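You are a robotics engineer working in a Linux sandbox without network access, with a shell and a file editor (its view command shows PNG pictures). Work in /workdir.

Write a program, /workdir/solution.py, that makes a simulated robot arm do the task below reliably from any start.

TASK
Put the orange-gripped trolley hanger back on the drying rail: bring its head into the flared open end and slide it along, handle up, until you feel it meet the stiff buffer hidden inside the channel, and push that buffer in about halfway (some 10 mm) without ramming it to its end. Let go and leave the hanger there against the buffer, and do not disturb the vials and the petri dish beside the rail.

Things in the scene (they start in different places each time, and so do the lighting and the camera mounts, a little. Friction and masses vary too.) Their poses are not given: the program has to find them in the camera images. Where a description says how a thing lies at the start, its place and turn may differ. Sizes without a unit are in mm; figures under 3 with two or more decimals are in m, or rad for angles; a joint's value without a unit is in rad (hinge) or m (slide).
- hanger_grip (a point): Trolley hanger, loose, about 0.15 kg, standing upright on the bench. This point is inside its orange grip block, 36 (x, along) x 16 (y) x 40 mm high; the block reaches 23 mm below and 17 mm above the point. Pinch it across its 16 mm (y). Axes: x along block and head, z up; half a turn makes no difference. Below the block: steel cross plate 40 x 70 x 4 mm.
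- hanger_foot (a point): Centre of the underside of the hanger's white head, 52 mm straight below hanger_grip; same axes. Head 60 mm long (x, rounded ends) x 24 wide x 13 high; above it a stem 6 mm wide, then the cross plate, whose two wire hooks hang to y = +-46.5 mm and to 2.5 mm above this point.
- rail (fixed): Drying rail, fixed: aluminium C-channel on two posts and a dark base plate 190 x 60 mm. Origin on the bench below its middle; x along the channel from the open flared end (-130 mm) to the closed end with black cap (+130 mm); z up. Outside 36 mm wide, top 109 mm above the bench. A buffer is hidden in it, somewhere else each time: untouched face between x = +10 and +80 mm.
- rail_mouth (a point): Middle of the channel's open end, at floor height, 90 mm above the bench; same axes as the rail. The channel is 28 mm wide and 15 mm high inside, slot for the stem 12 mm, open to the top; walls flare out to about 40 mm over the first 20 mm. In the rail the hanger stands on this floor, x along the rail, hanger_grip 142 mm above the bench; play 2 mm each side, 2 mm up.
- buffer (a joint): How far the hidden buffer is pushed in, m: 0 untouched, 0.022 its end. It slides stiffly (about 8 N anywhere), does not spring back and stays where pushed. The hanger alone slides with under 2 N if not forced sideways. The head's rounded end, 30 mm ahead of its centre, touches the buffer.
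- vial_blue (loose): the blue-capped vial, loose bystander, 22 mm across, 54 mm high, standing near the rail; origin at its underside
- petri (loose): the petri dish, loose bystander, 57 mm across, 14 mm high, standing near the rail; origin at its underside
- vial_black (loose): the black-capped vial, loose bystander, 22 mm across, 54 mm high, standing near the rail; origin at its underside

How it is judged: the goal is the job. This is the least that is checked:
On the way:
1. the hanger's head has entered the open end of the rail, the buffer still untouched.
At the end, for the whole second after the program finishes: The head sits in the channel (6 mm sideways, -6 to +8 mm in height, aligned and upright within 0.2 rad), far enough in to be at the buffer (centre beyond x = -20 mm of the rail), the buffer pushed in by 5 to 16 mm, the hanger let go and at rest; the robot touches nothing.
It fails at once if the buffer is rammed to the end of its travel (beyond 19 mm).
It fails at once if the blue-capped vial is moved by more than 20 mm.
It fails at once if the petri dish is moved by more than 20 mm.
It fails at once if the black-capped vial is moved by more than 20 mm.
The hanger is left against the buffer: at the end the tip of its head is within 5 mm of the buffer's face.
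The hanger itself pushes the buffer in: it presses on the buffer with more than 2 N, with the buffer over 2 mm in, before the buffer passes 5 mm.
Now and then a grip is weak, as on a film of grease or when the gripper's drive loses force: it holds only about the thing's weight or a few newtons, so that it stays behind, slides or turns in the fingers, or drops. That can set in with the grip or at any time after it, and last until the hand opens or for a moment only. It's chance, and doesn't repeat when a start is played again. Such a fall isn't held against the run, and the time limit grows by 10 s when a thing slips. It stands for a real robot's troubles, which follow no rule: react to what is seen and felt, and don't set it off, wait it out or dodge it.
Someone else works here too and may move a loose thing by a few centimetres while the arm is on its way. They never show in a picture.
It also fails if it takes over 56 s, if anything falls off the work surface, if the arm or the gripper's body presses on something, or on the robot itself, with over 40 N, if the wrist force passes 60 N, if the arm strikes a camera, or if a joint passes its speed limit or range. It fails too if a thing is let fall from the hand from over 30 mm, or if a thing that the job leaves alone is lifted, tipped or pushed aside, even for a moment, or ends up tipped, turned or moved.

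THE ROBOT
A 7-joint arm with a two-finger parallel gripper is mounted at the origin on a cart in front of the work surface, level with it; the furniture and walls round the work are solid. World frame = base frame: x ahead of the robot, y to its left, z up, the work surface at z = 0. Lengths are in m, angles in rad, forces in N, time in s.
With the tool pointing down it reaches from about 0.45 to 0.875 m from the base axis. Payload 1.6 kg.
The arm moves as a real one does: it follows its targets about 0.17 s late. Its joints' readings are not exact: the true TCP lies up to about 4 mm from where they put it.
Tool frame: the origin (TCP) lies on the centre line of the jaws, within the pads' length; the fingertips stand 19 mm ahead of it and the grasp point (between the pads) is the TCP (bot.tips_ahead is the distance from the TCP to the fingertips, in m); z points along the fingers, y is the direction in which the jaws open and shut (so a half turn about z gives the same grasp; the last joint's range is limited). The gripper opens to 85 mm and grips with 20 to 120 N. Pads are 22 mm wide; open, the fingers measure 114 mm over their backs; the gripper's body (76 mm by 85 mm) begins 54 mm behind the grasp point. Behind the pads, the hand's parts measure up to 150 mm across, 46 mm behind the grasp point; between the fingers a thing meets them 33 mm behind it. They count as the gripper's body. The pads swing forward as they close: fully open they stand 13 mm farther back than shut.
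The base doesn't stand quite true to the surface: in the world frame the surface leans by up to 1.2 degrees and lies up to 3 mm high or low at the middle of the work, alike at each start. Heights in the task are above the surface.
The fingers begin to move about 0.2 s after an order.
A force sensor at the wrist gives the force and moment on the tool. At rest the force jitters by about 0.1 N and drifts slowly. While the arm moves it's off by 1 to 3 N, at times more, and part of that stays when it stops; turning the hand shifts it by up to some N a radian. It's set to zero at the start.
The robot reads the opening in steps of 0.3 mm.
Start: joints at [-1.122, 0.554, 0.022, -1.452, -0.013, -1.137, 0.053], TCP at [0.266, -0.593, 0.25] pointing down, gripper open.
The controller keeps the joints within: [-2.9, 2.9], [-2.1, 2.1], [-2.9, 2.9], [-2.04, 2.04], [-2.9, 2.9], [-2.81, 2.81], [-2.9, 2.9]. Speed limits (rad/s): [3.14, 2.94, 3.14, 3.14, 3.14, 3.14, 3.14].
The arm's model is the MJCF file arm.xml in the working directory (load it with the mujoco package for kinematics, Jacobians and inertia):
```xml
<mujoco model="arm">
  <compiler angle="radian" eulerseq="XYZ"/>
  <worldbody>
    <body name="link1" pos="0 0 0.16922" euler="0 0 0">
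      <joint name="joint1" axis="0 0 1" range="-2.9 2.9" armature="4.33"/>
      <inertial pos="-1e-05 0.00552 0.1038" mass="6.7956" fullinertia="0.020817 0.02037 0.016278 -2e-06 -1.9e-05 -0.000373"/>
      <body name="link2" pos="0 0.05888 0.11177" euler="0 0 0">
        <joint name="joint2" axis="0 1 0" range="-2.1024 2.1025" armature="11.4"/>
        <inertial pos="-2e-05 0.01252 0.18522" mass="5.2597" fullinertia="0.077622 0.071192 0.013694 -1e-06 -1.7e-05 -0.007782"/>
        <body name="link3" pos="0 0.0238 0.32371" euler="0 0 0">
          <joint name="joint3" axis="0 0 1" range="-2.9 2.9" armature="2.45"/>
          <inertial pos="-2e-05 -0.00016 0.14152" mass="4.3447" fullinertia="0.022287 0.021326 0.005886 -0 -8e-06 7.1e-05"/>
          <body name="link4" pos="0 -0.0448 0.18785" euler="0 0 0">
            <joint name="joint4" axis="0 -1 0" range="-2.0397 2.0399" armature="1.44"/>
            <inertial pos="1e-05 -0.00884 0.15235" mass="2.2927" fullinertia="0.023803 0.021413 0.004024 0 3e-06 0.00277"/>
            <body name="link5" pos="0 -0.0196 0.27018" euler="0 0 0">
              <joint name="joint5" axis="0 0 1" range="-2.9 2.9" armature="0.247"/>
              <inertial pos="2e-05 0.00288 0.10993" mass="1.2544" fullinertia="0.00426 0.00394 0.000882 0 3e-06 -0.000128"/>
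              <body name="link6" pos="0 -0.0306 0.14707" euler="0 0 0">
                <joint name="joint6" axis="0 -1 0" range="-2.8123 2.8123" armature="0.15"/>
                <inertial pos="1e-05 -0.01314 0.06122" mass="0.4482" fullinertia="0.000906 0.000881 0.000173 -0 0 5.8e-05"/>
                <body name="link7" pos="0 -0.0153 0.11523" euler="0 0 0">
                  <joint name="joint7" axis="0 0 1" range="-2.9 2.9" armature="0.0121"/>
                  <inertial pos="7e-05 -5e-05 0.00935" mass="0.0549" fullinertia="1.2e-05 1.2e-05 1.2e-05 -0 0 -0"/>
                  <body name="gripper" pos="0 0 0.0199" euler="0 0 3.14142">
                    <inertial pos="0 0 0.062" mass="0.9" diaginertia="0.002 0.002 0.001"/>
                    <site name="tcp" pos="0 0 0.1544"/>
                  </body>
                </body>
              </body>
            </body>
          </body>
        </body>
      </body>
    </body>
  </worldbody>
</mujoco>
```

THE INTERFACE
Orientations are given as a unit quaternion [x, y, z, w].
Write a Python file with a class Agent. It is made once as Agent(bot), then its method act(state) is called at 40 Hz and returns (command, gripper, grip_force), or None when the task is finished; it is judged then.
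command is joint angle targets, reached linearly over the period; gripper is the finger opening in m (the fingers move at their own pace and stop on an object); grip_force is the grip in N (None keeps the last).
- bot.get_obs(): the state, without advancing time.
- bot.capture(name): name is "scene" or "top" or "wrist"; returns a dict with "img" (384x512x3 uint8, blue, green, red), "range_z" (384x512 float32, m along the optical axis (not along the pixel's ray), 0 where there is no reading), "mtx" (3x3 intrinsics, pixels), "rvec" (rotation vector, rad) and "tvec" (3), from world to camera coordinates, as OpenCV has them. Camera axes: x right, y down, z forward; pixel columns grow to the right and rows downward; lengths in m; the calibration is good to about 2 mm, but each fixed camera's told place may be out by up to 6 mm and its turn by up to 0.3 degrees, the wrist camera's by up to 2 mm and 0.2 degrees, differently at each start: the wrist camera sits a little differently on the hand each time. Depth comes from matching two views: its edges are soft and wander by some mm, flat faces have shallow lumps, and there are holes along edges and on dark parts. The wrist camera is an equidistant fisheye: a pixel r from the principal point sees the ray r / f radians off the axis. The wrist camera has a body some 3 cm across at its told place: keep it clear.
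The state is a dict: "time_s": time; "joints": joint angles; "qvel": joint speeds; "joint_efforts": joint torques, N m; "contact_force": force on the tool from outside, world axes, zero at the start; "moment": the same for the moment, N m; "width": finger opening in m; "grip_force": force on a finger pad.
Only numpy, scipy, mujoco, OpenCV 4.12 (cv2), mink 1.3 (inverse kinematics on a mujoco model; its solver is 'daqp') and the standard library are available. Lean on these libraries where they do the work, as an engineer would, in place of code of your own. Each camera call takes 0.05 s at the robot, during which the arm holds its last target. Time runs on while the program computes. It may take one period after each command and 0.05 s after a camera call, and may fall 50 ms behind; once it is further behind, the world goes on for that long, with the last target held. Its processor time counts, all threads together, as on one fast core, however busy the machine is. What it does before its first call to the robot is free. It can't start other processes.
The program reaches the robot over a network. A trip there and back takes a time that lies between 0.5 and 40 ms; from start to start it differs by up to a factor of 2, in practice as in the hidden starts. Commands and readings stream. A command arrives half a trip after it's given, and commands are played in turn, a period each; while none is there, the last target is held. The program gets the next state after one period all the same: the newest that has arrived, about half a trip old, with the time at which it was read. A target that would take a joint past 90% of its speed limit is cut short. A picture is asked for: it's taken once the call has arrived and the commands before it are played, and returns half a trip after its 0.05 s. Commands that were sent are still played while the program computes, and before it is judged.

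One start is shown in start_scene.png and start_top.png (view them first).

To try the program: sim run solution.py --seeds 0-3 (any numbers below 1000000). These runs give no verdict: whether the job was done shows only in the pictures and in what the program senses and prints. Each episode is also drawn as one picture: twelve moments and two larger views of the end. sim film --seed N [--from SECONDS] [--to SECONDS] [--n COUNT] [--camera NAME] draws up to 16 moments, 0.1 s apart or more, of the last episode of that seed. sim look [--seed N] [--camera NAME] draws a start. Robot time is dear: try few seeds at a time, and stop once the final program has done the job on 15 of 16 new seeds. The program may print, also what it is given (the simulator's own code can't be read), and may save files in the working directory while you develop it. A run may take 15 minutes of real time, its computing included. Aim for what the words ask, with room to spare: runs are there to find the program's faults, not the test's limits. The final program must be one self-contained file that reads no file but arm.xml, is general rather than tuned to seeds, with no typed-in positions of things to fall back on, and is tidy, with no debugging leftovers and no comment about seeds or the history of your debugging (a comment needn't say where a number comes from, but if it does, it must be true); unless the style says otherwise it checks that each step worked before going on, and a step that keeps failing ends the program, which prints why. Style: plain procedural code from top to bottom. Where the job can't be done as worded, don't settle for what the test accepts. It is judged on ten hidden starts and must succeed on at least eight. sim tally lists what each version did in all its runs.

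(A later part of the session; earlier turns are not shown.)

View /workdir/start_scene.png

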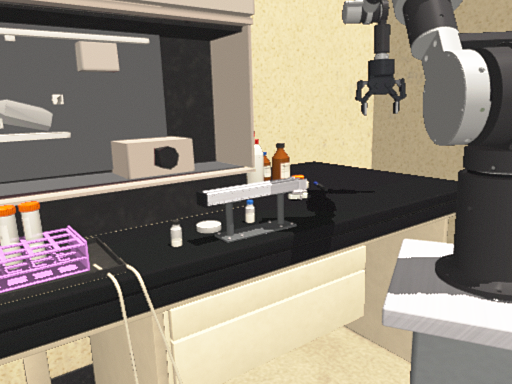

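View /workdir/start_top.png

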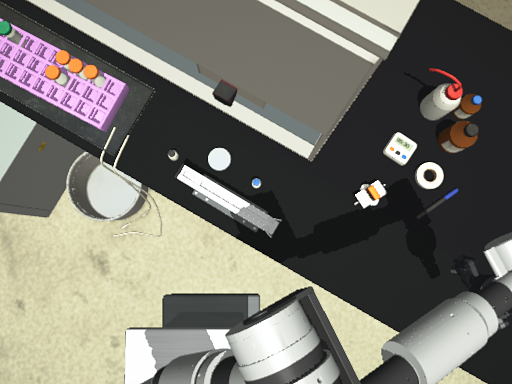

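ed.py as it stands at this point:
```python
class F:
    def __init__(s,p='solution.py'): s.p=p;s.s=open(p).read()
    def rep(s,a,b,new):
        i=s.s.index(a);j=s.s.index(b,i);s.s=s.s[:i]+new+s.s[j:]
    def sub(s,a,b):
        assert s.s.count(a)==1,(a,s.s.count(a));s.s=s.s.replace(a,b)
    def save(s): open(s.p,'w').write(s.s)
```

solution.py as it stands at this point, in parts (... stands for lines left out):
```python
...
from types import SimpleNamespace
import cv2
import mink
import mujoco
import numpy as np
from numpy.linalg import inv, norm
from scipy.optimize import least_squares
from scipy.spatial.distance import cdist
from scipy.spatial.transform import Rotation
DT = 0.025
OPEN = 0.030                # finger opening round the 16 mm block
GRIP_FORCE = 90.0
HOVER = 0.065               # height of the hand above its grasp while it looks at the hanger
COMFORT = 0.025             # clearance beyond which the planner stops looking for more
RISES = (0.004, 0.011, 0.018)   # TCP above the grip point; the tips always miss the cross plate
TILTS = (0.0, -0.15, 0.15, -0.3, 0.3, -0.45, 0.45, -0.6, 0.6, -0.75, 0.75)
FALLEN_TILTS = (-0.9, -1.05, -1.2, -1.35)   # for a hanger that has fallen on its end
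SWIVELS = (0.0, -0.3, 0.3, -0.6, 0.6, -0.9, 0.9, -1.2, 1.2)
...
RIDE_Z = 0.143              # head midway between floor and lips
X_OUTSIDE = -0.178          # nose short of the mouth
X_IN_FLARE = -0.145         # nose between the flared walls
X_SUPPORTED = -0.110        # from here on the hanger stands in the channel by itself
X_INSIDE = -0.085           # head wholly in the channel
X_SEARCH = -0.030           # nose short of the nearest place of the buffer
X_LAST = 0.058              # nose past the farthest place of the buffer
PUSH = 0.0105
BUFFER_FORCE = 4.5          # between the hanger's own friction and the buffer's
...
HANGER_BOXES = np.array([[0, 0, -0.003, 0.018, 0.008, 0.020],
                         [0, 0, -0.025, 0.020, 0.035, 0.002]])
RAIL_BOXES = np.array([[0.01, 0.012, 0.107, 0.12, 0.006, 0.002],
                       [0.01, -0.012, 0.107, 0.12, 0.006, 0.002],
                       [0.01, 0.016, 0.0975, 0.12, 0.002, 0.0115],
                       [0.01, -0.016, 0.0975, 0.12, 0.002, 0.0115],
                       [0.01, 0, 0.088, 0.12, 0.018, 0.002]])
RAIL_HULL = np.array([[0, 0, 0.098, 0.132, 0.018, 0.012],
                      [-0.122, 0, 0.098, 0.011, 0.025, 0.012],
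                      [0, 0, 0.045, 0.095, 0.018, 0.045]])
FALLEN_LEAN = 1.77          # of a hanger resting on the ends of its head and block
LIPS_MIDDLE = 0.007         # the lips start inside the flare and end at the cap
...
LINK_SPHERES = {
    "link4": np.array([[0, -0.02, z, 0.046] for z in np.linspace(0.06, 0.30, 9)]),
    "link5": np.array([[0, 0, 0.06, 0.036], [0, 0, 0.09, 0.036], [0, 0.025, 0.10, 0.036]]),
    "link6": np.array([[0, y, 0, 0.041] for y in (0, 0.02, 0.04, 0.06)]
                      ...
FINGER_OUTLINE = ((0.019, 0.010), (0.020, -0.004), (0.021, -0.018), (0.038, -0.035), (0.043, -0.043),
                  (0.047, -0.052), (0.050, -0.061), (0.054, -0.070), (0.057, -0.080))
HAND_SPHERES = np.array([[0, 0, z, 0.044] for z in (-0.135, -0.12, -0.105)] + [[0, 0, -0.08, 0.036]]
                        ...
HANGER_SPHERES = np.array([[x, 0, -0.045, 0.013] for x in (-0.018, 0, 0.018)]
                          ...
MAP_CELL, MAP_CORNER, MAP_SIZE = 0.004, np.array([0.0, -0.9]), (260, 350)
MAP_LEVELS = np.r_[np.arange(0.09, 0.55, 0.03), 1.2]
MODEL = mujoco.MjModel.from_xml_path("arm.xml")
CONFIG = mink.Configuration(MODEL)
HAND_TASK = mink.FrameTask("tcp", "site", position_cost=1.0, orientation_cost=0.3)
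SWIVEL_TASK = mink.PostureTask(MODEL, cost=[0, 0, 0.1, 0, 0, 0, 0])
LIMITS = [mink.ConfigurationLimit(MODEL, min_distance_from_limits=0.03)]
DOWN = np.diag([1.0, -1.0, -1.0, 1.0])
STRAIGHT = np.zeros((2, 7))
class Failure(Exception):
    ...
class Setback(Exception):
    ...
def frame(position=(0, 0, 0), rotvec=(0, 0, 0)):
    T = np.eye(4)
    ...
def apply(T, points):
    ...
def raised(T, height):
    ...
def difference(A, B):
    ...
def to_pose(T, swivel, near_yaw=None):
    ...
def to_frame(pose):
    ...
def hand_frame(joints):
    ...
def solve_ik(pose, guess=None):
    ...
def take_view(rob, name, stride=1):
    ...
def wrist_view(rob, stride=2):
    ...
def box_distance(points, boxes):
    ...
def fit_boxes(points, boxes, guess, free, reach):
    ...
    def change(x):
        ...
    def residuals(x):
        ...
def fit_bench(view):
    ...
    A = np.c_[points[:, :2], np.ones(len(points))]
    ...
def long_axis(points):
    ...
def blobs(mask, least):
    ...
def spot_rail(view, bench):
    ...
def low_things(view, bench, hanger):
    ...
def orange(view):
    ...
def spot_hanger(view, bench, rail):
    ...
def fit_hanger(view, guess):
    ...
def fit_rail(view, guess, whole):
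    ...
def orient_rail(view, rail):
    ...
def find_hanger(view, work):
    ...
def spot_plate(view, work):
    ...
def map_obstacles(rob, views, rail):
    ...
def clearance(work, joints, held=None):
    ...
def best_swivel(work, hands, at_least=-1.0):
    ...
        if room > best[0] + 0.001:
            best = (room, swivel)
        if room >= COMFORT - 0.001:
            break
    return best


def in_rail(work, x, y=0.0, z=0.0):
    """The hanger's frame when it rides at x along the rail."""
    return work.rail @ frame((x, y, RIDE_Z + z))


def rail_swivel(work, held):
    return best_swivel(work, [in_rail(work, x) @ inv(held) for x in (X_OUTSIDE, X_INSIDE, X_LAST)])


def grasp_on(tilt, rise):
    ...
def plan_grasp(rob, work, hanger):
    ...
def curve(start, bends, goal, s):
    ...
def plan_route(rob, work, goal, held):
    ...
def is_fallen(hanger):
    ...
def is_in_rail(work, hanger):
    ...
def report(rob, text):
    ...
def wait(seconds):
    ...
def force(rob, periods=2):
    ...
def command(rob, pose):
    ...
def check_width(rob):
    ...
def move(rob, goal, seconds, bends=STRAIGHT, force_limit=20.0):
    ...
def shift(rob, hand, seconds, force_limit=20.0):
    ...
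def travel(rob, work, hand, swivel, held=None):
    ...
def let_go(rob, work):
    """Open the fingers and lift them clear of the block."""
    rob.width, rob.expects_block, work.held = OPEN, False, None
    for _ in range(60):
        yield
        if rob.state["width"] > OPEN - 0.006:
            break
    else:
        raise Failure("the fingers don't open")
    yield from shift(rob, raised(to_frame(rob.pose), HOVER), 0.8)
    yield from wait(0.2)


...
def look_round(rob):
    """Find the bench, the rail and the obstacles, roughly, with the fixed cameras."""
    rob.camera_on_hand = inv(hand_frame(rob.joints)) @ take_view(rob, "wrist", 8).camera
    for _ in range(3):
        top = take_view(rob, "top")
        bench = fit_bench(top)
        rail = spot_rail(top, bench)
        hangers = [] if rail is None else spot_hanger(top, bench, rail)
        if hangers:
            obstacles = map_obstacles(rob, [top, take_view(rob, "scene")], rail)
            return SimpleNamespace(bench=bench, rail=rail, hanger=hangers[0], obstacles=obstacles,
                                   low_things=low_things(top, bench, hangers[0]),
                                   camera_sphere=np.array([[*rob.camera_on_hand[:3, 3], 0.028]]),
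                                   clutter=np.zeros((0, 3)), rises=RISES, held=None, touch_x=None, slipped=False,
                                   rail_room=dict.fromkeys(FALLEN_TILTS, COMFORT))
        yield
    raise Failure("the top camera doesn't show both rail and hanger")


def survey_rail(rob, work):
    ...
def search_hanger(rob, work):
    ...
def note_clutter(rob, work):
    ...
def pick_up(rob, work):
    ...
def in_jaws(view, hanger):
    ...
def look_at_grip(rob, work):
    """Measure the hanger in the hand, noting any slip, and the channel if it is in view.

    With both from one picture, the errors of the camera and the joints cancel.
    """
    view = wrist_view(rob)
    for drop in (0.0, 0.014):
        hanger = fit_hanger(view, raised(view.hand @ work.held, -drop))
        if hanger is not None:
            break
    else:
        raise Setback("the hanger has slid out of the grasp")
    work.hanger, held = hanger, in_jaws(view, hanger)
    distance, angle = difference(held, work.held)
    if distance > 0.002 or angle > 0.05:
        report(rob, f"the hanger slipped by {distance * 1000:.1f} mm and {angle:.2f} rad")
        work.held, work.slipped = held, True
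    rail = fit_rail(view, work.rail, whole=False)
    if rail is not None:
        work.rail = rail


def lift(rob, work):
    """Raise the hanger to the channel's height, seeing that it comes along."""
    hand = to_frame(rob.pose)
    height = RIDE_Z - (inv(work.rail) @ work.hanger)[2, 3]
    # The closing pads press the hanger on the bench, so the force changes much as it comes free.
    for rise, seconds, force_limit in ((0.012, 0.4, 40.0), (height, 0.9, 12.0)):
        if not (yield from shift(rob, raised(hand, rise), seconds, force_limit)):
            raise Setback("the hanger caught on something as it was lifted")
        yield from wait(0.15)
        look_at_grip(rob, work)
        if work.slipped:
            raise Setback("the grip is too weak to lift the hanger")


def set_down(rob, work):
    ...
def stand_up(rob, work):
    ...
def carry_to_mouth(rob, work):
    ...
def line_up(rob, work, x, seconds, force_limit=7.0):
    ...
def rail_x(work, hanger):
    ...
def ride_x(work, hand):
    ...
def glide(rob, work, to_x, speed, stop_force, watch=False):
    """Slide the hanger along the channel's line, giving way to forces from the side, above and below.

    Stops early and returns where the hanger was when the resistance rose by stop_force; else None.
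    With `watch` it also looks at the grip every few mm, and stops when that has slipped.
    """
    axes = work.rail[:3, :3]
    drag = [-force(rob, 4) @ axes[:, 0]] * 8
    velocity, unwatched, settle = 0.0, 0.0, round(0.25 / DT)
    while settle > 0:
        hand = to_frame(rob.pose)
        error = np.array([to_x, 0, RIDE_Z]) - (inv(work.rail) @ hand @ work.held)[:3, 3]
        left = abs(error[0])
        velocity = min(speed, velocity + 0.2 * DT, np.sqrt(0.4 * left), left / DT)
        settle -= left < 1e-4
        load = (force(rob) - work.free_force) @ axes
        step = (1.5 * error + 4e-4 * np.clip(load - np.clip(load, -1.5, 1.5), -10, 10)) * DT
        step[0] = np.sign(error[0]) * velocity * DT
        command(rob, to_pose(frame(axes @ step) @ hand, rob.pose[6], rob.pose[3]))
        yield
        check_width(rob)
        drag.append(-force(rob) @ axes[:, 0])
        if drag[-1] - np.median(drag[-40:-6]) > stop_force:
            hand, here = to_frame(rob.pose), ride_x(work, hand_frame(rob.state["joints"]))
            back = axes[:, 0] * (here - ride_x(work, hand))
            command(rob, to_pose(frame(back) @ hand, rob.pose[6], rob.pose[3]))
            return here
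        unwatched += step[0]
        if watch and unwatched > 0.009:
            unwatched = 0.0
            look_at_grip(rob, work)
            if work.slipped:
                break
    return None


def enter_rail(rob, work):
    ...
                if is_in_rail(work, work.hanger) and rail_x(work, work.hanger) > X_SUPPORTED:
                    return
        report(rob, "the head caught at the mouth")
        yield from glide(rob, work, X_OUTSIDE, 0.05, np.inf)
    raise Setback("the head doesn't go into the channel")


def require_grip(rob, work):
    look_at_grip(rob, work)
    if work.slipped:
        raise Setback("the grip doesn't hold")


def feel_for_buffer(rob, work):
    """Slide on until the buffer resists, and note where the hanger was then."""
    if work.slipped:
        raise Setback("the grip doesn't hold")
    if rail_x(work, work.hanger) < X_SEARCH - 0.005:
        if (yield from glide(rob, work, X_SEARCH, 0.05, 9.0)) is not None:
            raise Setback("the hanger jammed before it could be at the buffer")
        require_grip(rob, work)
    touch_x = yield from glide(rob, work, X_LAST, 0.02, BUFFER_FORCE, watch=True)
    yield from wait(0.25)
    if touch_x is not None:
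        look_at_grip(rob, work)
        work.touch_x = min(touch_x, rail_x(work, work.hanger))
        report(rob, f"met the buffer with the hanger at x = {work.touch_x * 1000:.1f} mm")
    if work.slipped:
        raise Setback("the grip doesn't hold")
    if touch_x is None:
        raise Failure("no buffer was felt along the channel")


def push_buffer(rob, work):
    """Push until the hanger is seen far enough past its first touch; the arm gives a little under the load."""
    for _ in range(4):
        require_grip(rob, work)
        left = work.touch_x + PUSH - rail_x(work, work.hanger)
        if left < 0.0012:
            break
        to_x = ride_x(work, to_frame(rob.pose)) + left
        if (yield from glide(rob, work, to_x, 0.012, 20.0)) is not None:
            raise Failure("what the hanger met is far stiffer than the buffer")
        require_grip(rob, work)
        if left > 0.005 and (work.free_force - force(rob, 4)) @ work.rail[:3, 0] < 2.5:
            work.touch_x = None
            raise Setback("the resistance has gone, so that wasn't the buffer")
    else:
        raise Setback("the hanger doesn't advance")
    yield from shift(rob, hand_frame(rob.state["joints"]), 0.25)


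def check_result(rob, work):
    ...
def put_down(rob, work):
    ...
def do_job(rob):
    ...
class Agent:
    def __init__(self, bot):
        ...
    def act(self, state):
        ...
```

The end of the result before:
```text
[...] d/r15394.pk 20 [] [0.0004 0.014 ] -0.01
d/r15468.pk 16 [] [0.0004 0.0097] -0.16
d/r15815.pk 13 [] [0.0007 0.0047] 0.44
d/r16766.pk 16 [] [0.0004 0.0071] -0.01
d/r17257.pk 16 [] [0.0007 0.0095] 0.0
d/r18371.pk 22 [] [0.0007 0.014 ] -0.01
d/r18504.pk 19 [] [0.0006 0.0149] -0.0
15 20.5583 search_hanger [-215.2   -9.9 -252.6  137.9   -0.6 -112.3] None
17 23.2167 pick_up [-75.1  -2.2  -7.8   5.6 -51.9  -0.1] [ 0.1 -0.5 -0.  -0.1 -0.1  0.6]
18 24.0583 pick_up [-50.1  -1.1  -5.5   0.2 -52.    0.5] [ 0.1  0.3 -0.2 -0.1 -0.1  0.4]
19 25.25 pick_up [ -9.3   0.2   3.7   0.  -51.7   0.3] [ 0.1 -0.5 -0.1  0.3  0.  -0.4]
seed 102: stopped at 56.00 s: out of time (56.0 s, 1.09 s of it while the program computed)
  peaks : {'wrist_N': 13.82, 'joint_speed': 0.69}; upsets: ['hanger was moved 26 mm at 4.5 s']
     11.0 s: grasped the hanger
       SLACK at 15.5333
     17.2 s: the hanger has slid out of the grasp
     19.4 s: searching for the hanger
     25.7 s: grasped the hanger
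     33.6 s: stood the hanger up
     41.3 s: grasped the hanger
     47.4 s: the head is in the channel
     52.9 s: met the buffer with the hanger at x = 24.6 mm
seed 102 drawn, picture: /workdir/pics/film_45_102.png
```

```bash
cd /workdir; python - <<'E'
from ed import F
f=F()
f.sub("""    distance, angle = difference(held, work.held)
    if distance > 0.002 or angle > 0.05:""","""    distance, angle = norm((held - work.held)[[0, 2], 3]), difference(held, work.held)[1]
    if distance > 0.0025 or angle > 0.05:""")
f.rep("        to_x = ride_x(work, to_frame(rob.pose)) + left","    else:\n        raise Setback(\"the hanger doesn't advance\")",'''        since = len(rob.forces)
        if (yield from glide(rob, work, ride_x(work, to_frame(rob.pose)) + left, 0.012, 20.0)) is not None:
            raise Failure("what the hanger met is far stiffer than the buffer")
        resistance = np.median((work.free_force - rob.forces[since:]) @ work.rail[:3, 0])
        work.resisted |= resistance > 3.0
        require_grip(rob, work)
        if left > 0.005 and not work.resisted:
            work.touch_x = None
            raise Setback("the resistance didn't last, so that wasn't the buffer")
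''')
f.sub('''    for _ in range(4):
        require_grip(rob, work)
        left =''','''    require_grip(rob, work)
    for _ in range(4):
        left =''')
f.sub("touch_x=None, slipped=False,","touch_x=None, slipped=False, resisted=False,")
f.sub("    yield from shift(rob, raised(to_frame(rob.pose), HOVER), 0.8)\n","""    hand = to_frame(rob.pose)
    high = solve_ik(to_pose(raised(hand, HOVER), rob.pose[6], rob.pose[3]), rob.joints)[0]
    yield from shift(rob, raised(hand, HOVER if clearance(work, high) > 0.008 else 0.04), 0.8)
""")
f.sub("""    return best_swivel(work, [in_rail(work, x) @ inv(held) for x in (X_OUTSIDE, X_INSIDE, X_LAST)])""",
"""    stations = ((X_OUTSIDE, 0), (X_INSIDE, 0), (X_SEARCH, 0.04), (X_LAST, 0))
    return best_swivel(work, [raised(in_rail(work, x), up) @ inv(held) for x, up in stations])""")
f.sub("""def in_rail(work, x, y=0.0, z=0.0):""","def in_rail(work, x):")
f.sub("frame((x, y, RIDE_Z + z))","frame((x, 0, RIDE_Z))")
f.save()
E
cat solution.py
```

```text
"""Hang the trolley hanger in the drying rail and push the buffer in halfway.

The job is the generator do_job() at the bottom; every `yield` is one control period.
Frames are 4x4 matrices. A "pose" is the vector [x, y, z, yaw, pitch, roll, swivel] of the
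hand (angles zero when it points down; swivel is joint 3, which swings the elbow).
"""
from types import SimpleNamespace

import cv2
import mink
import mujoco
import numpy as np
from numpy.linalg import inv, norm
from scipy.optimize import least_squares
from scipy.spatial.distance import cdist
from scipy.spatial.transform import Rotation

DT = 0.025
OPEN = 0.030                # finger opening round the 16 mm block
GRIP_FORCE = 90.0
HOVER = 0.065               # height of the hand above its grasp while it looks at the hanger
COMFORT = 0.025             # clearance beyond which the planner stops looking for more
RISES = (0.004, 0.011, 0.018)   # TCP above the grip point; the tips always miss the cross plate
TILTS = (0.0, -0.15, 0.15, -0.3, 0.3, -0.45, 0.45, -0.6, 0.6, -0.75, 0.75)
FALLEN_TILTS = (-0.9, -1.05, -1.2, -1.35)   # for a hanger that has fallen on its end
SWIVELS = (0.0, -0.3, 0.3, -0.6, 0.6, -0.9, 0.9, -1.2, 1.2)

# Places of the hanger's grip point in the rail's frame.
RIDE_Z = 0.143              # head midway between floor and lips
X_OUTSIDE = -0.178          # nose short of the mouth
X_IN_FLARE = -0.145         # nose between the flared walls
X_SUPPORTED = -0.110        # from here on the hanger stands in the channel by itself
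X_INSIDE = -0.085           # head wholly in the channel
X_SEARCH = -0.030           # nose short of the nearest place of the buffer
X_LAST = 0.058              # nose past the farthest place of the buffer
PUSH = 0.0105
BUFFER_FORCE = 4.5          # between the hanger's own friction and the buffer's

# Shapes as boxes: centre, half sizes.
HANGER_BOXES = np.array([[0, 0, -0.003, 0.018, 0.008, 0.020],
                         [0, 0, -0.025, 0.020, 0.035, 0.002]])
RAIL_BOXES = np.array([[0.01, 0.012, 0.107, 0.12, 0.006, 0.002],
                       [0.01, -0.012, 0.107, 0.12, 0.006, 0.002],
                       [0.01, 0.016, 0.0975, 0.12, 0.002, 0.0115],
                       [0.01, -0.016, 0.0975, 0.12, 0.002, 0.0115],
                       [0.01, 0, 0.088, 0.12, 0.018, 0.002]])
RAIL_HULL = np.array([[0, 0, 0.098, 0.132, 0.018, 0.012],
                      [-0.122, 0, 0.098, 0.011, 0.025, 0.012],
                      [0, 0, 0.045, 0.095, 0.018, 0.045]])

FALLEN_LEAN = 1.77          # of a hanger resting on the ends of its head and block
LIPS_MIDDLE = 0.007         # the lips start inside the flare and end at the cap

# Shapes as spheres: centre, radius.
LINK_SPHERES = {
    "link4": np.array([[0, -0.02, z, 0.046] for z in np.linspace(0.06, 0.30, 9)]),
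    "link5": np.array([[0, 0, 0.06, 0.036], [0, 0, 0.09, 0.036], [0, 0.025, 0.10, 0.036]]),
    "link6": np.array([[0, y, 0, 0.041] for y in (0, 0.02, 0.04, 0.06)]
                      + [[0.025 * np.cos(a), y, 0.025 * np.sin(a), 0.017]
                         for y in (-0.015, 0.084) for a in np.arange(8) * np.pi / 4]
                      + [[0, -0.015, z, 0.029] for z in np.linspace(0.04, 0.13, 5)]),
}
FINGER_OUTLINE = ((0.019, 0.010), (0.020, -0.004), (0.021, -0.018), (0.038, -0.035), (0.043, -0.043),
                  (0.047, -0.052), (0.050, -0.061), (0.054, -0.070), (0.057, -0.080))
HAND_SPHERES = np.array([[0, 0, z, 0.044] for z in (-0.135, -0.12, -0.105)] + [[0, 0, -0.08, 0.036]]
                        + [[x, side * y, z, 0.009] for x in (-0.006, 0.006) for side in (-1, 1)
                           for y, z in FINGER_OUTLINE])
HANGER_SPHERES = np.array([[x, 0, -0.045, 0.013] for x in (-0.018, 0, 0.018)]
                          + [[0, y, z, 0.007] for y in (-0.041, 0.041) for z in (-0.044, -0.028)]
                          + [[x, y, -0.025, 0.005] for x in (-0.017, 0.017) for y in (-0.032, 0.032)])

# The obstacle map: a grid over the robot's reach, in layers between these heights.
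MAP_CELL, MAP_CORNER, MAP_SIZE = 0.004, np.array([0.0, -0.9]), (260, 350)
MAP_LEVELS = np.r_[np.arange(0.09, 0.55, 0.03), 1.2]

MODEL = mujoco.MjModel.from_xml_path("arm.xml")
CONFIG = mink.Configuration(MODEL)
HAND_TASK = mink.FrameTask("tcp", "site", position_cost=1.0, orientation_cost=0.3)
SWIVEL_TASK = mink.PostureTask(MODEL, cost=[0, 0, 0.1, 0, 0, 0, 0])
LIMITS = [mink.ConfigurationLimit(MODEL, min_distance_from_limits=0.03)]
DOWN = np.diag([1.0, -1.0, -1.0, 1.0])
STRAIGHT = np.zeros((2, 7))


class Failure(Exception):
    """The job can't go on."""


class Setback(Exception):
    """A step went wrong, and the job is taken up again from wherever the hanger is."""


# ---------------------------------------------------------------- frames and kinematics

def frame(position=(0, 0, 0), rotvec=(0, 0, 0)):
    T = np.eye(4)
    T[:3, :3] = cv2.Rodrigues(np.array(rotvec, float))[0]
    T[:3, 3] = position
    return T


def apply(T, points):
    return points @ T[:3, :3].T + T[:3, 3]


def raised(T, height):
    return frame((0, 0, height)) @ T


def difference(A, B):
    """Distance and angle between two frames."""
    return norm(A[:3, 3] - B[:3, 3]), Rotation.from_matrix(A[:3, :3].T @ B[:3, :3]).magnitude()


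def to_pose(T, swivel, near_yaw=None):
    """Pose of a hand frame; its yaw is the one nearest near_yaw, or the middle of joint 7's range."""
    yaw, pitch, roll = Rotation.from_matrix((T @ DOWN)[:3, :3]).as_euler("ZYX")
    if near_yaw is None:
        near_yaw = np.arctan2(T[1, 3], T[0, 3]) + 0.5 * swivel
    yaw = near_yaw + (yaw - near_yaw + np.pi) % (2 * np.pi) - np.pi
    return np.array([*T[:3, 3], yaw, pitch, roll, swivel])


def to_frame(pose):
    return frame(pose[:3], Rotation.from_euler("ZYX", pose[3:6]).as_rotvec()) @ DOWN


def hand_frame(joints):
    CONFIG.update(joints)
    return CONFIG.get_transform_frame_to_world("tcp", "site").as_matrix()


def solve_ik(pose, guess=None):
    """Joint angles for a pose, and by how much they miss it."""
    if guess is None:
        bearing, swivel = np.arctan2(pose[1], pose[0]), pose[6]
        guess = np.array([bearing - 0.7 * swivel, 0.6, swivel, -1.7, -0.6 * swivel, -0.9,
                          np.clip(bearing - pose[3] + 0.5 * swivel, -2.8, 2.8)])
    CONFIG.update(guess)
    HAND_TASK.set_target(mink.SE3.from_matrix(to_frame(pose)))
    SWIVEL_TASK.set_target(np.array([0, 0, pose[6], 0, 0, 0, 0]))
    for _ in range(10):
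        step = mink.solve_ik(CONFIG, [HAND_TASK, SWIVEL_TASK], 1.0, "daqp", 1e-7, limits=LIMITS)
        size = np.abs(step).max()
        CONFIG.integrate_inplace(step / max(1.0, size / 0.4), 1.0)
        if size < 0.01:
            break
    return CONFIG.q.copy(), norm(HAND_TASK.compute_error(CONFIG))


# ---------------------------------------------------------------- seeing

def take_view(rob, name, stride=1):
    """One picture as world points, with masks of the valid ones and those away from depth edges."""
    shot = rob.bot.capture(name)
    depth, K = shot["range_z"], shot["mtx"]
    if name not in rob.rays:
        v, u = np.indices(depth.shape)
        x, y = (u - K[0, 2]) / K[0, 0], (v - K[1, 2]) / K[1, 1]
        r = np.hypot(x, y) + 1e-9
        spread = np.tan(r) / r if name == "wrist" else 1.0
        rob.rays[name] = np.dstack([x * spread, y * spread, np.ones_like(x)])
    step = cv2.morphologyEx(depth, cv2.MORPH_GRADIENT, np.ones((3, 3), np.uint8))
    camera = inv(frame(np.ravel(shot["tvec"]), np.ravel(shot["rvec"])))
    pick = np.s_[::stride, ::stride]
    depth = depth[pick]
    return SimpleNamespace(camera=camera, img=shot["img"][pick], valid=depth > 0,
                           flat=(depth > 0) & (step[pick] < 0.002 + 0.018 * depth),
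                           points=apply(camera, rob.rays[name][pick] * depth[..., None]))


def wrist_view(rob, stride=2):
    """A wrist picture without the fingers, with the hand's frame at that moment."""
    view = take_view(rob, "wrist", stride)
    view.hand = view.camera @ inv(rob.camera_on_hand)
    x, y, z = np.moveaxis(apply(inv(view.hand), view.points), 2, 0)
    fingers = (abs(x) < 0.016) & (abs(y) < 0.06) & (z < rob.bot.tips_ahead + 0.002)
    fingers &= abs(y) > rob.state["width"] / 2 - 0.004
    view.valid &= ~fingers & (z > -0.028)
    view.flat &= view.valid
    return view


def box_distance(points, boxes):
    """Signed distance of each point to the nearest box."""
    d = abs(points[:, None] - boxes[:, :3]) - boxes[:, 3:]
    return (norm(np.maximum(d, 0), axis=2) + np.minimum(d.max(axis=2), 0)).min(axis=1)


def fit_boxes(points, boxes, guess, free, reach):
    """Frame that lays the boxes on the points within `reach` of them, and the points that agree.

    `free` lists what may change: 0-2 shifts along the guess's axes, 3-5 turns about them.
    """
    local = apply(inv(guess), points)
    low, high = (boxes[:, :3] - boxes[:, 3:]).min(axis=0), (boxes[:, :3] + boxes[:, 3:]).max(axis=0)
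    local = local[((local > low - reach) & (local < high + reach)).all(axis=1)]
    local = local[box_distance(local, boxes) < reach]
    if len(local) < 60:
        return guess, local[:0]
    sample = local[::len(local) // 500 + 1]

    def change(x):
        twist = np.zeros(6)
        twist[free] = x
        return frame(twist[:3] * 0.001, twist[3:] * 0.02)

    def residuals(x):
        return np.r_[box_distance(apply(inv(change(x)), sample), boxes) * 1000, 0.05 * x]

    x = least_squares(residuals, np.zeros(len(free)), loss="cauchy", ftol=1e-3, max_nfev=25).x
    local = apply(inv(change(x)), local)
    return guess @ change(x), local[abs(box_distance(local, boxes)) < 0.002]


def fit_bench(view):
    """Frame of the work surface."""
    points = view.points[view.valid][::7]
    points = points[(abs(points[:, 2]) < 0.03) & (norm(points[:, :2], axis=1) > 0.4)]
    if len(points) < 300:
        raise Failure("the bench is not in view")
    A = np.c_[points[:, :2], np.ones(len(points))]
    a, b, c = least_squares(lambda x: A @ x - points[:, 2], np.zeros(3), loss="cauchy", f_scale=0.002).x
    return frame((0, 0, c), (b, -a, 0))


def long_axis(points):
    """Middle, heading and sizes of the smallest rectangle round the points, seen from above."""
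    middle, sizes, degrees = cv2.minAreaRect(points[:, :2].astype(np.float32))
    return middle, np.radians(degrees + 90 * (sizes[1] > sizes[0])), max(sizes), min(sizes)


def blobs(mask, least):
    count, labels, stats, _ = cv2.connectedComponentsWithStats(mask.astype(np.uint8))
    return [labels == i for i in range(1, count) if stats[i, cv2.CC_STAT_AREA] >= least]


def spot_rail(view, bench):
    """Rough frame of the long, narrow thing at the rail's height, either way round; or None."""
    points = apply(inv(bench), view.points)
    level = view.valid & (points[..., 2] > 0.078) & (points[..., 2] < 0.125)
    for blob in blobs(cv2.morphologyEx(level.astype(np.uint8), cv2.MORPH_OPEN, np.ones((2, 2))), 400):
        rail = points[blob & level]
        middle, heading, length, width = long_axis(rail[rail[:, 2] > np.median(rail[:, 2]) - 0.01])
        if 0.22 < length < 0.31 and 0.02 < width < 0.07:
            return bench @ frame((*middle, 0), (0, 0, heading))
    return None


def low_things(view, bench, hanger):
    """Points of the things round the hanger that are too low for the obstacle map."""
    points = view.points[view.flat]
    height = apply(inv(bench), points)[:, 2]
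    distance = norm(apply(inv(hanger), points) - (0, 0, -0.025), axis=1)
    return points[(height > 0.025) & (height < 0.07) & (distance > 0.062) & (distance < 0.35)]


def orange(view):
    hsv = cv2.cvtColor(np.ascontiguousarray(view.img), cv2.COLOR_BGR2HSV)
    return cv2.inRange(hsv, (4, 110, 60), (32, 255, 255)) > 0


def spot_hanger(view, bench, rail):
    """Rough hanger frames, likeliest first, from orange things of the block's size and height."""
    points = apply(inv(bench), view.points)
    found = []
    for blob in blobs(orange(view) & view.valid, 25):
        block = points[blob]
        top = np.percentile(block[:, 2], 85)
        middle, heading, length, _ = long_axis(block[block[:, 2] > top - 0.018])
        if not 0.022 < length < 0.06:
            continue
        guess = bench @ frame((*middle, top - 0.017), (0, 0, heading))
        over_rail = box_distance(apply(inv(rail), guess[None, :3, 3]), RAIL_HULL)[0] < 0.045
        standing = 0.048 < top < 0.085 or (over_rail and 0.12 < top < 0.18)
        distance = norm(points[..., :2] - middle, axis=2)
        if standing:
            if np.percentile(points[view.valid & (distance < 0.025), 2], 95) > top + 0.02:
                continue
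        else:
            head = points[view.valid & ~blob & (distance < 0.06) & (abs(points[..., 2] - 0.047) < 0.017), :2]
            if not 0.02 < top < 0.048 or len(head) < 20:
                continue
            dx, dy = middle - np.median(head, axis=0)
            guess = bench @ frame((*middle, 0.022), (0, 0, np.arctan2(dy, dx))) @ frame(rotvec=(0, FALLEN_LEAN, 0))
        found.append((len(block) * view.img[blob].max(axis=1).mean() ** 3, guess))
    return [guess for _, guess in sorted(found, key=lambda item: -item[0])]


def fit_hanger(view, guess):
    """The hanger's frame from a close view, or None unless block and plate are seen where it puts them.

    The faces give height and lean. The cross plate's outline, unless the fingers hide it, gives
    heading and place more exactly than the faces do.
    """
    near = view.flat & (norm(view.points - guess[:3, 3], axis=2) < 0.075)
    points = view.points[near]
    hanger, _ = fit_boxes(points, HANGER_BOXES, guess, [0, 1, 2, 3, 4, 5], 0.012)
    x, y, z = apply(inv(hanger), points).T
    level = np.zeros_like(near)
    level[near] = (abs(z + 0.023) < 0.002) & (abs(x) < 0.045) & (abs(y) < 0.055)
    parts = blobs(level, max(20, level.sum() // 8))
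    if not parts:
        return None
    plate = view.points[np.any(parts, axis=0)]
    middle, heading, length, _ = long_axis(apply(inv(hanger), plate))
    if 0.063 < length < 0.076:
        hanger = hanger @ frame((*middle, 0), (0, 0, heading % np.pi - np.pi / 2))
        facing = np.sign((inv(hanger) @ view.camera)[0, 3])
        near_edge = np.percentile(facing * apply(inv(hanger), plate)[:, 0], 99)
        hanger = hanger @ frame((facing * (near_edge - 0.019), 0, 0))
    hanger, _ = fit_boxes(points, HANGER_BOXES, hanger, [0, 2, 3, 4], 0.004)
    on_block = abs(box_distance(apply(inv(hanger), view.points[near & orange(view)]), HANGER_BOXES[:1])) < 0.003
    return hanger if on_block.sum() > max(60, 0.8 * len(on_block)) else None


def fit_rail(view, guess, whole):
    """The rail's frame from a close view, or None; its slope and heading too if it is seen whole.

    The faces give the height; the line midway between the lips' outer edges gives the rest.
    """
    points = view.points[view.flat]
    rail, _ = fit_boxes(points, RAIL_BOXES, guess, [2, 4] if whole else [2], 0.006)
    x, y, z = apply(inv(rail), points).T
< truncated lines 325-650 >
...nger = find_hanger(view, work)
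            if hanger is not None:
                work.hanger = hanger
            return
    raise Failure("the wrist camera doesn't find the rail")


def search_hanger(rob, work):
    """Look for a hanger that isn't where it was thought to be."""
    report(rob, "searching for the hanger")
    higher = raised(to_frame(rob.pose), 0.07)
    for hand, swivel in ((higher, best_swivel(work, [higher])[1]), (to_frame(rob.home), rob.home[6])):
        yield from travel(rob, work, hand, swivel)
        for name in ("wrist", "top"):
            view = wrist_view(rob, 1) if name == "wrist" else take_view(rob, name)
            for guess in spot_hanger(view, work.bench, work.rail):
                if difference(guess, work.hanger)[0] < 0.25:
                    return guess
    raise Failure("the hanger is nowhere to be seen")


def note_clutter(rob, work):
    """Count the low things as obstacles: a hand on a fallen hanger, unlike an upright one, gets down among them."""
    points = np.vstack([work.clutter, work.low_things, low_things(wrist_view(rob), work.bench, work.hanger)])
    work.clutter = np.unique(np.round(points / 0.01), axis=0) * 0.01


def pick_up(rob, work):
    """Hover over the hanger until it is measured where the hand expects it, then grasp it."""
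    for _ in range(6):
        if is_fallen(work.hanger):
            note_clutter(rob, work)
        grasp = plan_grasp(rob, work, work.hanger)
        yield from travel(rob, work, raised(grasp.hand, HOVER), grasp.swivel)
        view = wrist_view(rob, 1)
        hanger = find_hanger(view, work)
        if hanger is None:
            guess = spot_plate(view, work)
            work.hanger = (yield from search_hanger(rob, work)) if guess is None else guess
            continue
        if abs(hanger[2, 1]) > 0.45:
            raise Failure("the hanger lies on its side, where the jaws can't get across the block")
        work.hanger = hanger
        grasp = plan_grasp(rob, work, hanger)
        distance, angle = difference(raised(grasp.hand, HOVER), to_frame(rob.pose))
        if distance > 0.015 or angle > 0.3:
            continue
        yield from travel(rob, work, raised(grasp.hand, HOVER * 0.65), grasp.swivel)
        hanger = fit_hanger(wrist_view(rob), grasp.hanger)
        if hanger is None or difference(hanger, grasp.hanger)[0] > 0.004:
            continue
        hand = hanger @ inv(grasp.hanger) @ grasp.hand
        arrived = yield from shift(rob, hand, 0.9 if grasp.room > 0.018 else 2.0, force_limit=5.0)
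        if not arrived:
            report(rob, "the hand met something on its way down")
            work.rises = [rise for rise in RISES if rise > grasp.rise] or RISES[-1:]
        yield from wait(0.2)
        hanger = fit_hanger(wrist_view(rob), hanger)
        if arrived and hanger is not None and difference(hanger @ inv(grasp.hanger) @ grasp.hand, hand)[0] < 0.004:
            break
        yield from let_go(rob, work)
    else:
        raise Failure("the hand can't be placed round the hanger's grip")

    work.hanger, work.place, work.place_swivel = hanger, hanger, grasp.swivel
    work.rises, work.free_force = RISES, force(rob, 4)
    rob.width, rob.expects_block = 0.0, True
    yield from wait(0.65)
    check_width(rob)
    view = wrist_view(rob)
    hanger = fit_hanger(view, hanger)
    if hanger is None or abs(rob.state["width"] - 0.016) > 0.004:
        raise Setback("the fingers didn't close across the block")
    work.held, work.slipped = in_jaws(view, hanger), False


def in_jaws(view, hanger):
    """The hanger's frame in the hand's, given that the pads hold the block square."""
    held = inv(view.hand) @ hanger
    return frame(held[:3, 3], (0, np.arctan2(-held[2, 0], held[0, 0]), 0)) @ DOWN


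def look_at_grip(rob, work):
    """Measure the hanger in the hand, noting any slip, and the channel if it is in view.

    With both from one picture, the errors of the camera and the joints cancel.
    """
    view = wrist_view(rob)
    for drop in (0.0, 0.014):
        hanger = fit_hanger(view, raised(view.hand @ work.held, -drop))
        if hanger is not None:
            break
    else:
        raise Setback("the hanger has slid out of the grasp")
    work.hanger, held = hanger, in_jaws(view, hanger)
    distance, angle = norm((held - work.held)[[0, 2], 3]), difference(held, work.held)[1]
    if distance > 0.0025 or angle > 0.05:
        report(rob, f"the hanger slipped by {distance * 1000:.1f} mm and {angle:.2f} rad")
        work.held, work.slipped = held, True
    rail = fit_rail(view, work.rail, whole=False)
    if rail is not None:
        work.rail = rail


def lift(rob, work):
    """Raise the hanger to the channel's height, seeing that it comes along."""
    hand = to_frame(rob.pose)
    height = RIDE_Z - (inv(work.rail) @ work.hanger)[2, 3]
    # The closing pads press the hanger on the bench, so the force changes much as it comes free.
    for rise, seconds, force_limit in ((0.012, 0.4, 40.0), (height, 0.9, 12.0)):
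        if not (yield from shift(rob, raised(hand, rise), seconds, force_limit)):
            raise Setback("the hanger caught on something as it was lifted")
        yield from wait(0.15)
        look_at_grip(rob, work)
        if work.slipped:
            raise Setback("the grip is too weak to lift the hanger")


def set_down(rob, work):
    """Take the hanger to its place on the bench and lower it until the bench is felt."""
    hand = work.place @ inv(work.held)
    distance, angle = difference(raised(hand, rob.pose[2] - hand[2, 3]), to_frame(rob.pose))
    if distance > 0.015 or angle > 0.3:
        yield from travel(rob, work, raised(hand, 0.07), work.place_swivel, work.held)
    seconds = 0.4 + abs(rob.pose[2] - hand[2, 3]) / 0.06
    yield from shift(rob, raised(hand, -0.001), seconds, force_limit=5.0)
    yield from wait(0.15)
    work.hanger = work.place


def stand_up(rob, work):
    """Set a fallen hanger on its foot again, where it lay, turned so that the steep hand has room."""
    x, y, _ = apply(inv(work.bench) @ work.place, np.array([0, 0, -0.025]))
    options = []
    for heading in np.arange(16) * np.pi / 8:
        place = work.bench @ frame((x, y, 0.052), (0, 0, heading))
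        hand = place @ inv(work.held)
        room, swivel = best_swivel(work, [hand, raised(hand, 0.07)])
        turn = abs(to_pose(hand, swivel)[3] - rob.pose[3])
        options.append((room - 0.004 * turn, room, swivel, place))
    _, room, swivel, place = max(options, key=lambda option: option[0])
    if room < 0:
        raise Failure("there is no room to stand the fallen hanger up")
    yield from lift(rob, work)
    work.place, work.place_swivel = place, swivel
    yield from set_down(rob, work)
    yield from let_go(rob, work)
    work.clutter = work.clutter[:0]
    report(rob, "stood the hanger up")


def carry_to_mouth(rob, work):
    yield from lift(rob, work)
    _, swivel = rail_swivel(work, work.held)
    yield from travel(rob, work, in_rail(work, X_OUTSIDE) @ inv(work.held), swivel, work.held)


def line_up(rob, work, x, seconds, force_limit=7.0):
    """Look, then bring the hanger onto the channel's line at x."""
    look_at_grip(rob, work)
    return (yield from shift(rob, in_rail(work, x) @ inv(work.held), seconds, force_limit))


def rail_x(work, hanger):
    return (inv(work.rail) @ hanger)[0, 3]


def ride_x(work, hand):
    """How far along the rail the held hanger is, with the hand at this frame."""
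    return rail_x(work, hand @ work.held)


def glide(rob, work, to_x, speed, stop_force, watch=False):
    """Slide the hanger along the channel's line, giving way to forces from the side, above and below.

    Stops early and returns where the hanger was when the resistance rose by stop_force; else None.
    With `watch` it also looks at the grip every few mm, and stops when that has slipped.
    """
    axes = work.rail[:3, :3]
    drag = [-force(rob, 4) @ axes[:, 0]] * 8
    velocity, unwatched, settle = 0.0, 0.0, round(0.25 / DT)
    while settle > 0:
        hand = to_frame(rob.pose)
        error = np.array([to_x, 0, RIDE_Z]) - (inv(work.rail) @ hand @ work.held)[:3, 3]
        left = abs(error[0])
        velocity = min(speed, velocity + 0.2 * DT, np.sqrt(0.4 * left), left / DT)
        settle -= left < 1e-4
        load = (force(rob) - work.free_force) @ axes
        step = (1.5 * error + 4e-4 * np.clip(load - np.clip(load, -1.5, 1.5), -10, 10)) * DT
        step[0] = np.sign(error[0]) * velocity * DT
        command(rob, to_pose(frame(axes @ step) @ hand, rob.pose[6], rob.pose[3]))
        yield
        check_width(rob)
        drag.append(-force(rob) @ axes[:, 0])
        if drag[-1] - np.median(drag[-40:-6]) > stop_force:
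            hand, here = to_frame(rob.pose), ride_x(work, hand_frame(rob.state["joints"]))
            back = axes[:, 0] * (here - ride_x(work, hand))
            command(rob, to_pose(frame(back) @ hand, rob.pose[6], rob.pose[3]))
            return here
        unwatched += step[0]
        if watch and unwatched > 0.009:
            unwatched = 0.0
            look_at_grip(rob, work)
            if work.slipped:
                break
    return None


def enter_rail(rob, work):
    """Thread the head through the flare into the channel; back out and try again if it catches."""
    for _ in range(3):
        yield from line_up(rob, work, X_OUTSIDE + 0.010, 0.5)
        work.free_force = force(rob, 8)
        if (yield from line_up(rob, work, X_IN_FLARE, 0.7)):
            if (yield from glide(rob, work, X_INSIDE, 0.04, 7.0)) is None:
                look_at_grip(rob, work)
                if is_in_rail(work, work.hanger) and rail_x(work, work.hanger) > X_SUPPORTED:
                    return
        report(rob, "the head caught at the mouth")
        yield from glide(rob, work, X_OUTSIDE, 0.05, np.inf)
    raise Setback("the head doesn't go into the channel")


def require_grip(rob, work):
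    look_at_grip(rob, work)
    if work.slipped:
        raise Setback("the grip doesn't hold")


def feel_for_buffer(rob, work):
    """Slide on until the buffer resists, and note where the hanger was then."""
    if work.slipped:
        raise Setback("the grip doesn't hold")
    if rail_x(work, work.hanger) < X_SEARCH - 0.005:
        if (yield from glide(rob, work, X_SEARCH, 0.05, 9.0)) is not None:
            raise Setback("the hanger jammed before it could be at the buffer")
        require_grip(rob, work)
    touch_x = yield from glide(rob, work, X_LAST, 0.02, BUFFER_FORCE, watch=True)
    yield from wait(0.25)
    if touch_x is not None:
        look_at_grip(rob, work)
        work.touch_x = min(touch_x, rail_x(work, work.hanger))
        report(rob, f"met the buffer with the hanger at x = {work.touch_x * 1000:.1f} mm")
    if work.slipped:
        raise Setback("the grip doesn't hold")
    if touch_x is None:
        raise Failure("no buffer was felt along the channel")


def push_buffer(rob, work):
    """Push until the hanger is seen far enough past its first touch; the arm gives a little under the load."""
    require_grip(rob, work)
    for _ in range(4):
        left = work.touch_x + PUSH - rail_x(work, work.hanger)
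        if left < 0.0012:
            break
        since = len(rob.forces)
        if (yield from glide(rob, work, ride_x(work, to_frame(rob.pose)) + left, 0.012, 20.0)) is not None:
            raise Failure("what the hanger met is far stiffer than the buffer")
        resistance = np.median((work.free_force - rob.forces[since:]) @ work.rail[:3, 0])
        work.resisted |= resistance > 3.0
        require_grip(rob, work)
        if left > 0.005 and not work.resisted:
            work.touch_x = None
            raise Setback("the resistance didn't last, so that wasn't the buffer")
    else:
        raise Setback("the hanger doesn't advance")
    yield from shift(rob, hand_frame(rob.state["joints"]), 0.25)


def check_result(rob, work):
    """With the hand off, the hanger must stand in the channel, about a push past its first touch."""
    hanger = find_hanger(wrist_view(rob, 1), work)
    if hanger is None or not is_in_rail(work, hanger):
        raise Setback("the hanger isn't seen standing in the rail")
    work.hanger = hanger
    pushed = rail_x(work, hanger) - work.touch_x
    if pushed < 0.007:
        raise Setback("the hanger stands short of its goal")
    if pushed > 0.015:
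        raise Failure("the buffer went in too far")
    report(rob, f"done: the hanger stands {pushed * 1000:.1f} mm past its first touch of the buffer")


def put_down(rob, work):
    """After a setback: leave the hanger standing in the rail or on the bench, and free the hand."""
    if rob.width == OPEN:
        return
    rob.expects_block = False
    if work.held is not None:
        work.hanger = to_frame(rob.pose) @ work.held
        x, y, z = (inv(work.rail) @ work.hanger)[:3, 3]
        at_rail = x > X_OUTSIDE + 0.005 and abs(y) < 0.02 and z > RIDE_Z - 0.03
        if rob.state["width"] > 0.010 and not (at_rail and x > X_SUPPORTED):
            if at_rail:
                yield from glide(rob, work, X_OUTSIDE, 0.05, np.inf)
            yield from set_down(rob, work)
    yield from let_go(rob, work)


def do_job(rob):
    rob.joints = rob.state["joints"].copy()
    rob.home = rob.pose = to_pose(hand_frame(rob.joints), rob.joints[2])
    work = yield from look_round(rob)
    yield from survey_rail(rob, work)
    for _ in range(5):
        try:
            yield from pick_up(rob, work)
            report(rob, "grasped the hanger")
            if is_fallen(work.hanger):
                yield from stand_up(rob, work)
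                continue
            if is_in_rail(work, work.hanger):
                yield from line_up(rob, work, rail_x(work, work.hanger) - 0.002, 0.3, force_limit=40.0)
                yield from wait(0.2)
            else:
                yield from carry_to_mouth(rob, work)
                yield from enter_rail(rob, work)
                report(rob, "the head is in the channel")
            if work.touch_x is None:
                yield from feel_for_buffer(rob, work)
            yield from push_buffer(rob, work)
            yield from let_go(rob, work)
            check_result(rob, work)
            return
        except Setback as setback:
            report(rob, setback)
            yield from put_down(rob, work)
    raise Failure("too many setbacks")


class Agent:
    def __init__(self, bot):
        self.rob = SimpleNamespace(bot=bot, rays={}, forces=[], width=OPEN, expects_block=False)
        self.job = do_job(self.rob)

    def act(self, state):
        rob = self.rob
        rob.state = state
        rob.forces.append(np.array(state["contact_force"]))
        try:
            next(self.job)
        except StopIteration:
            return None
        except Failure as failure:
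            report(rob, f"giving up: {failure}")
            return None
        return rob.joints, rob.width, GRIP_FORCE
```

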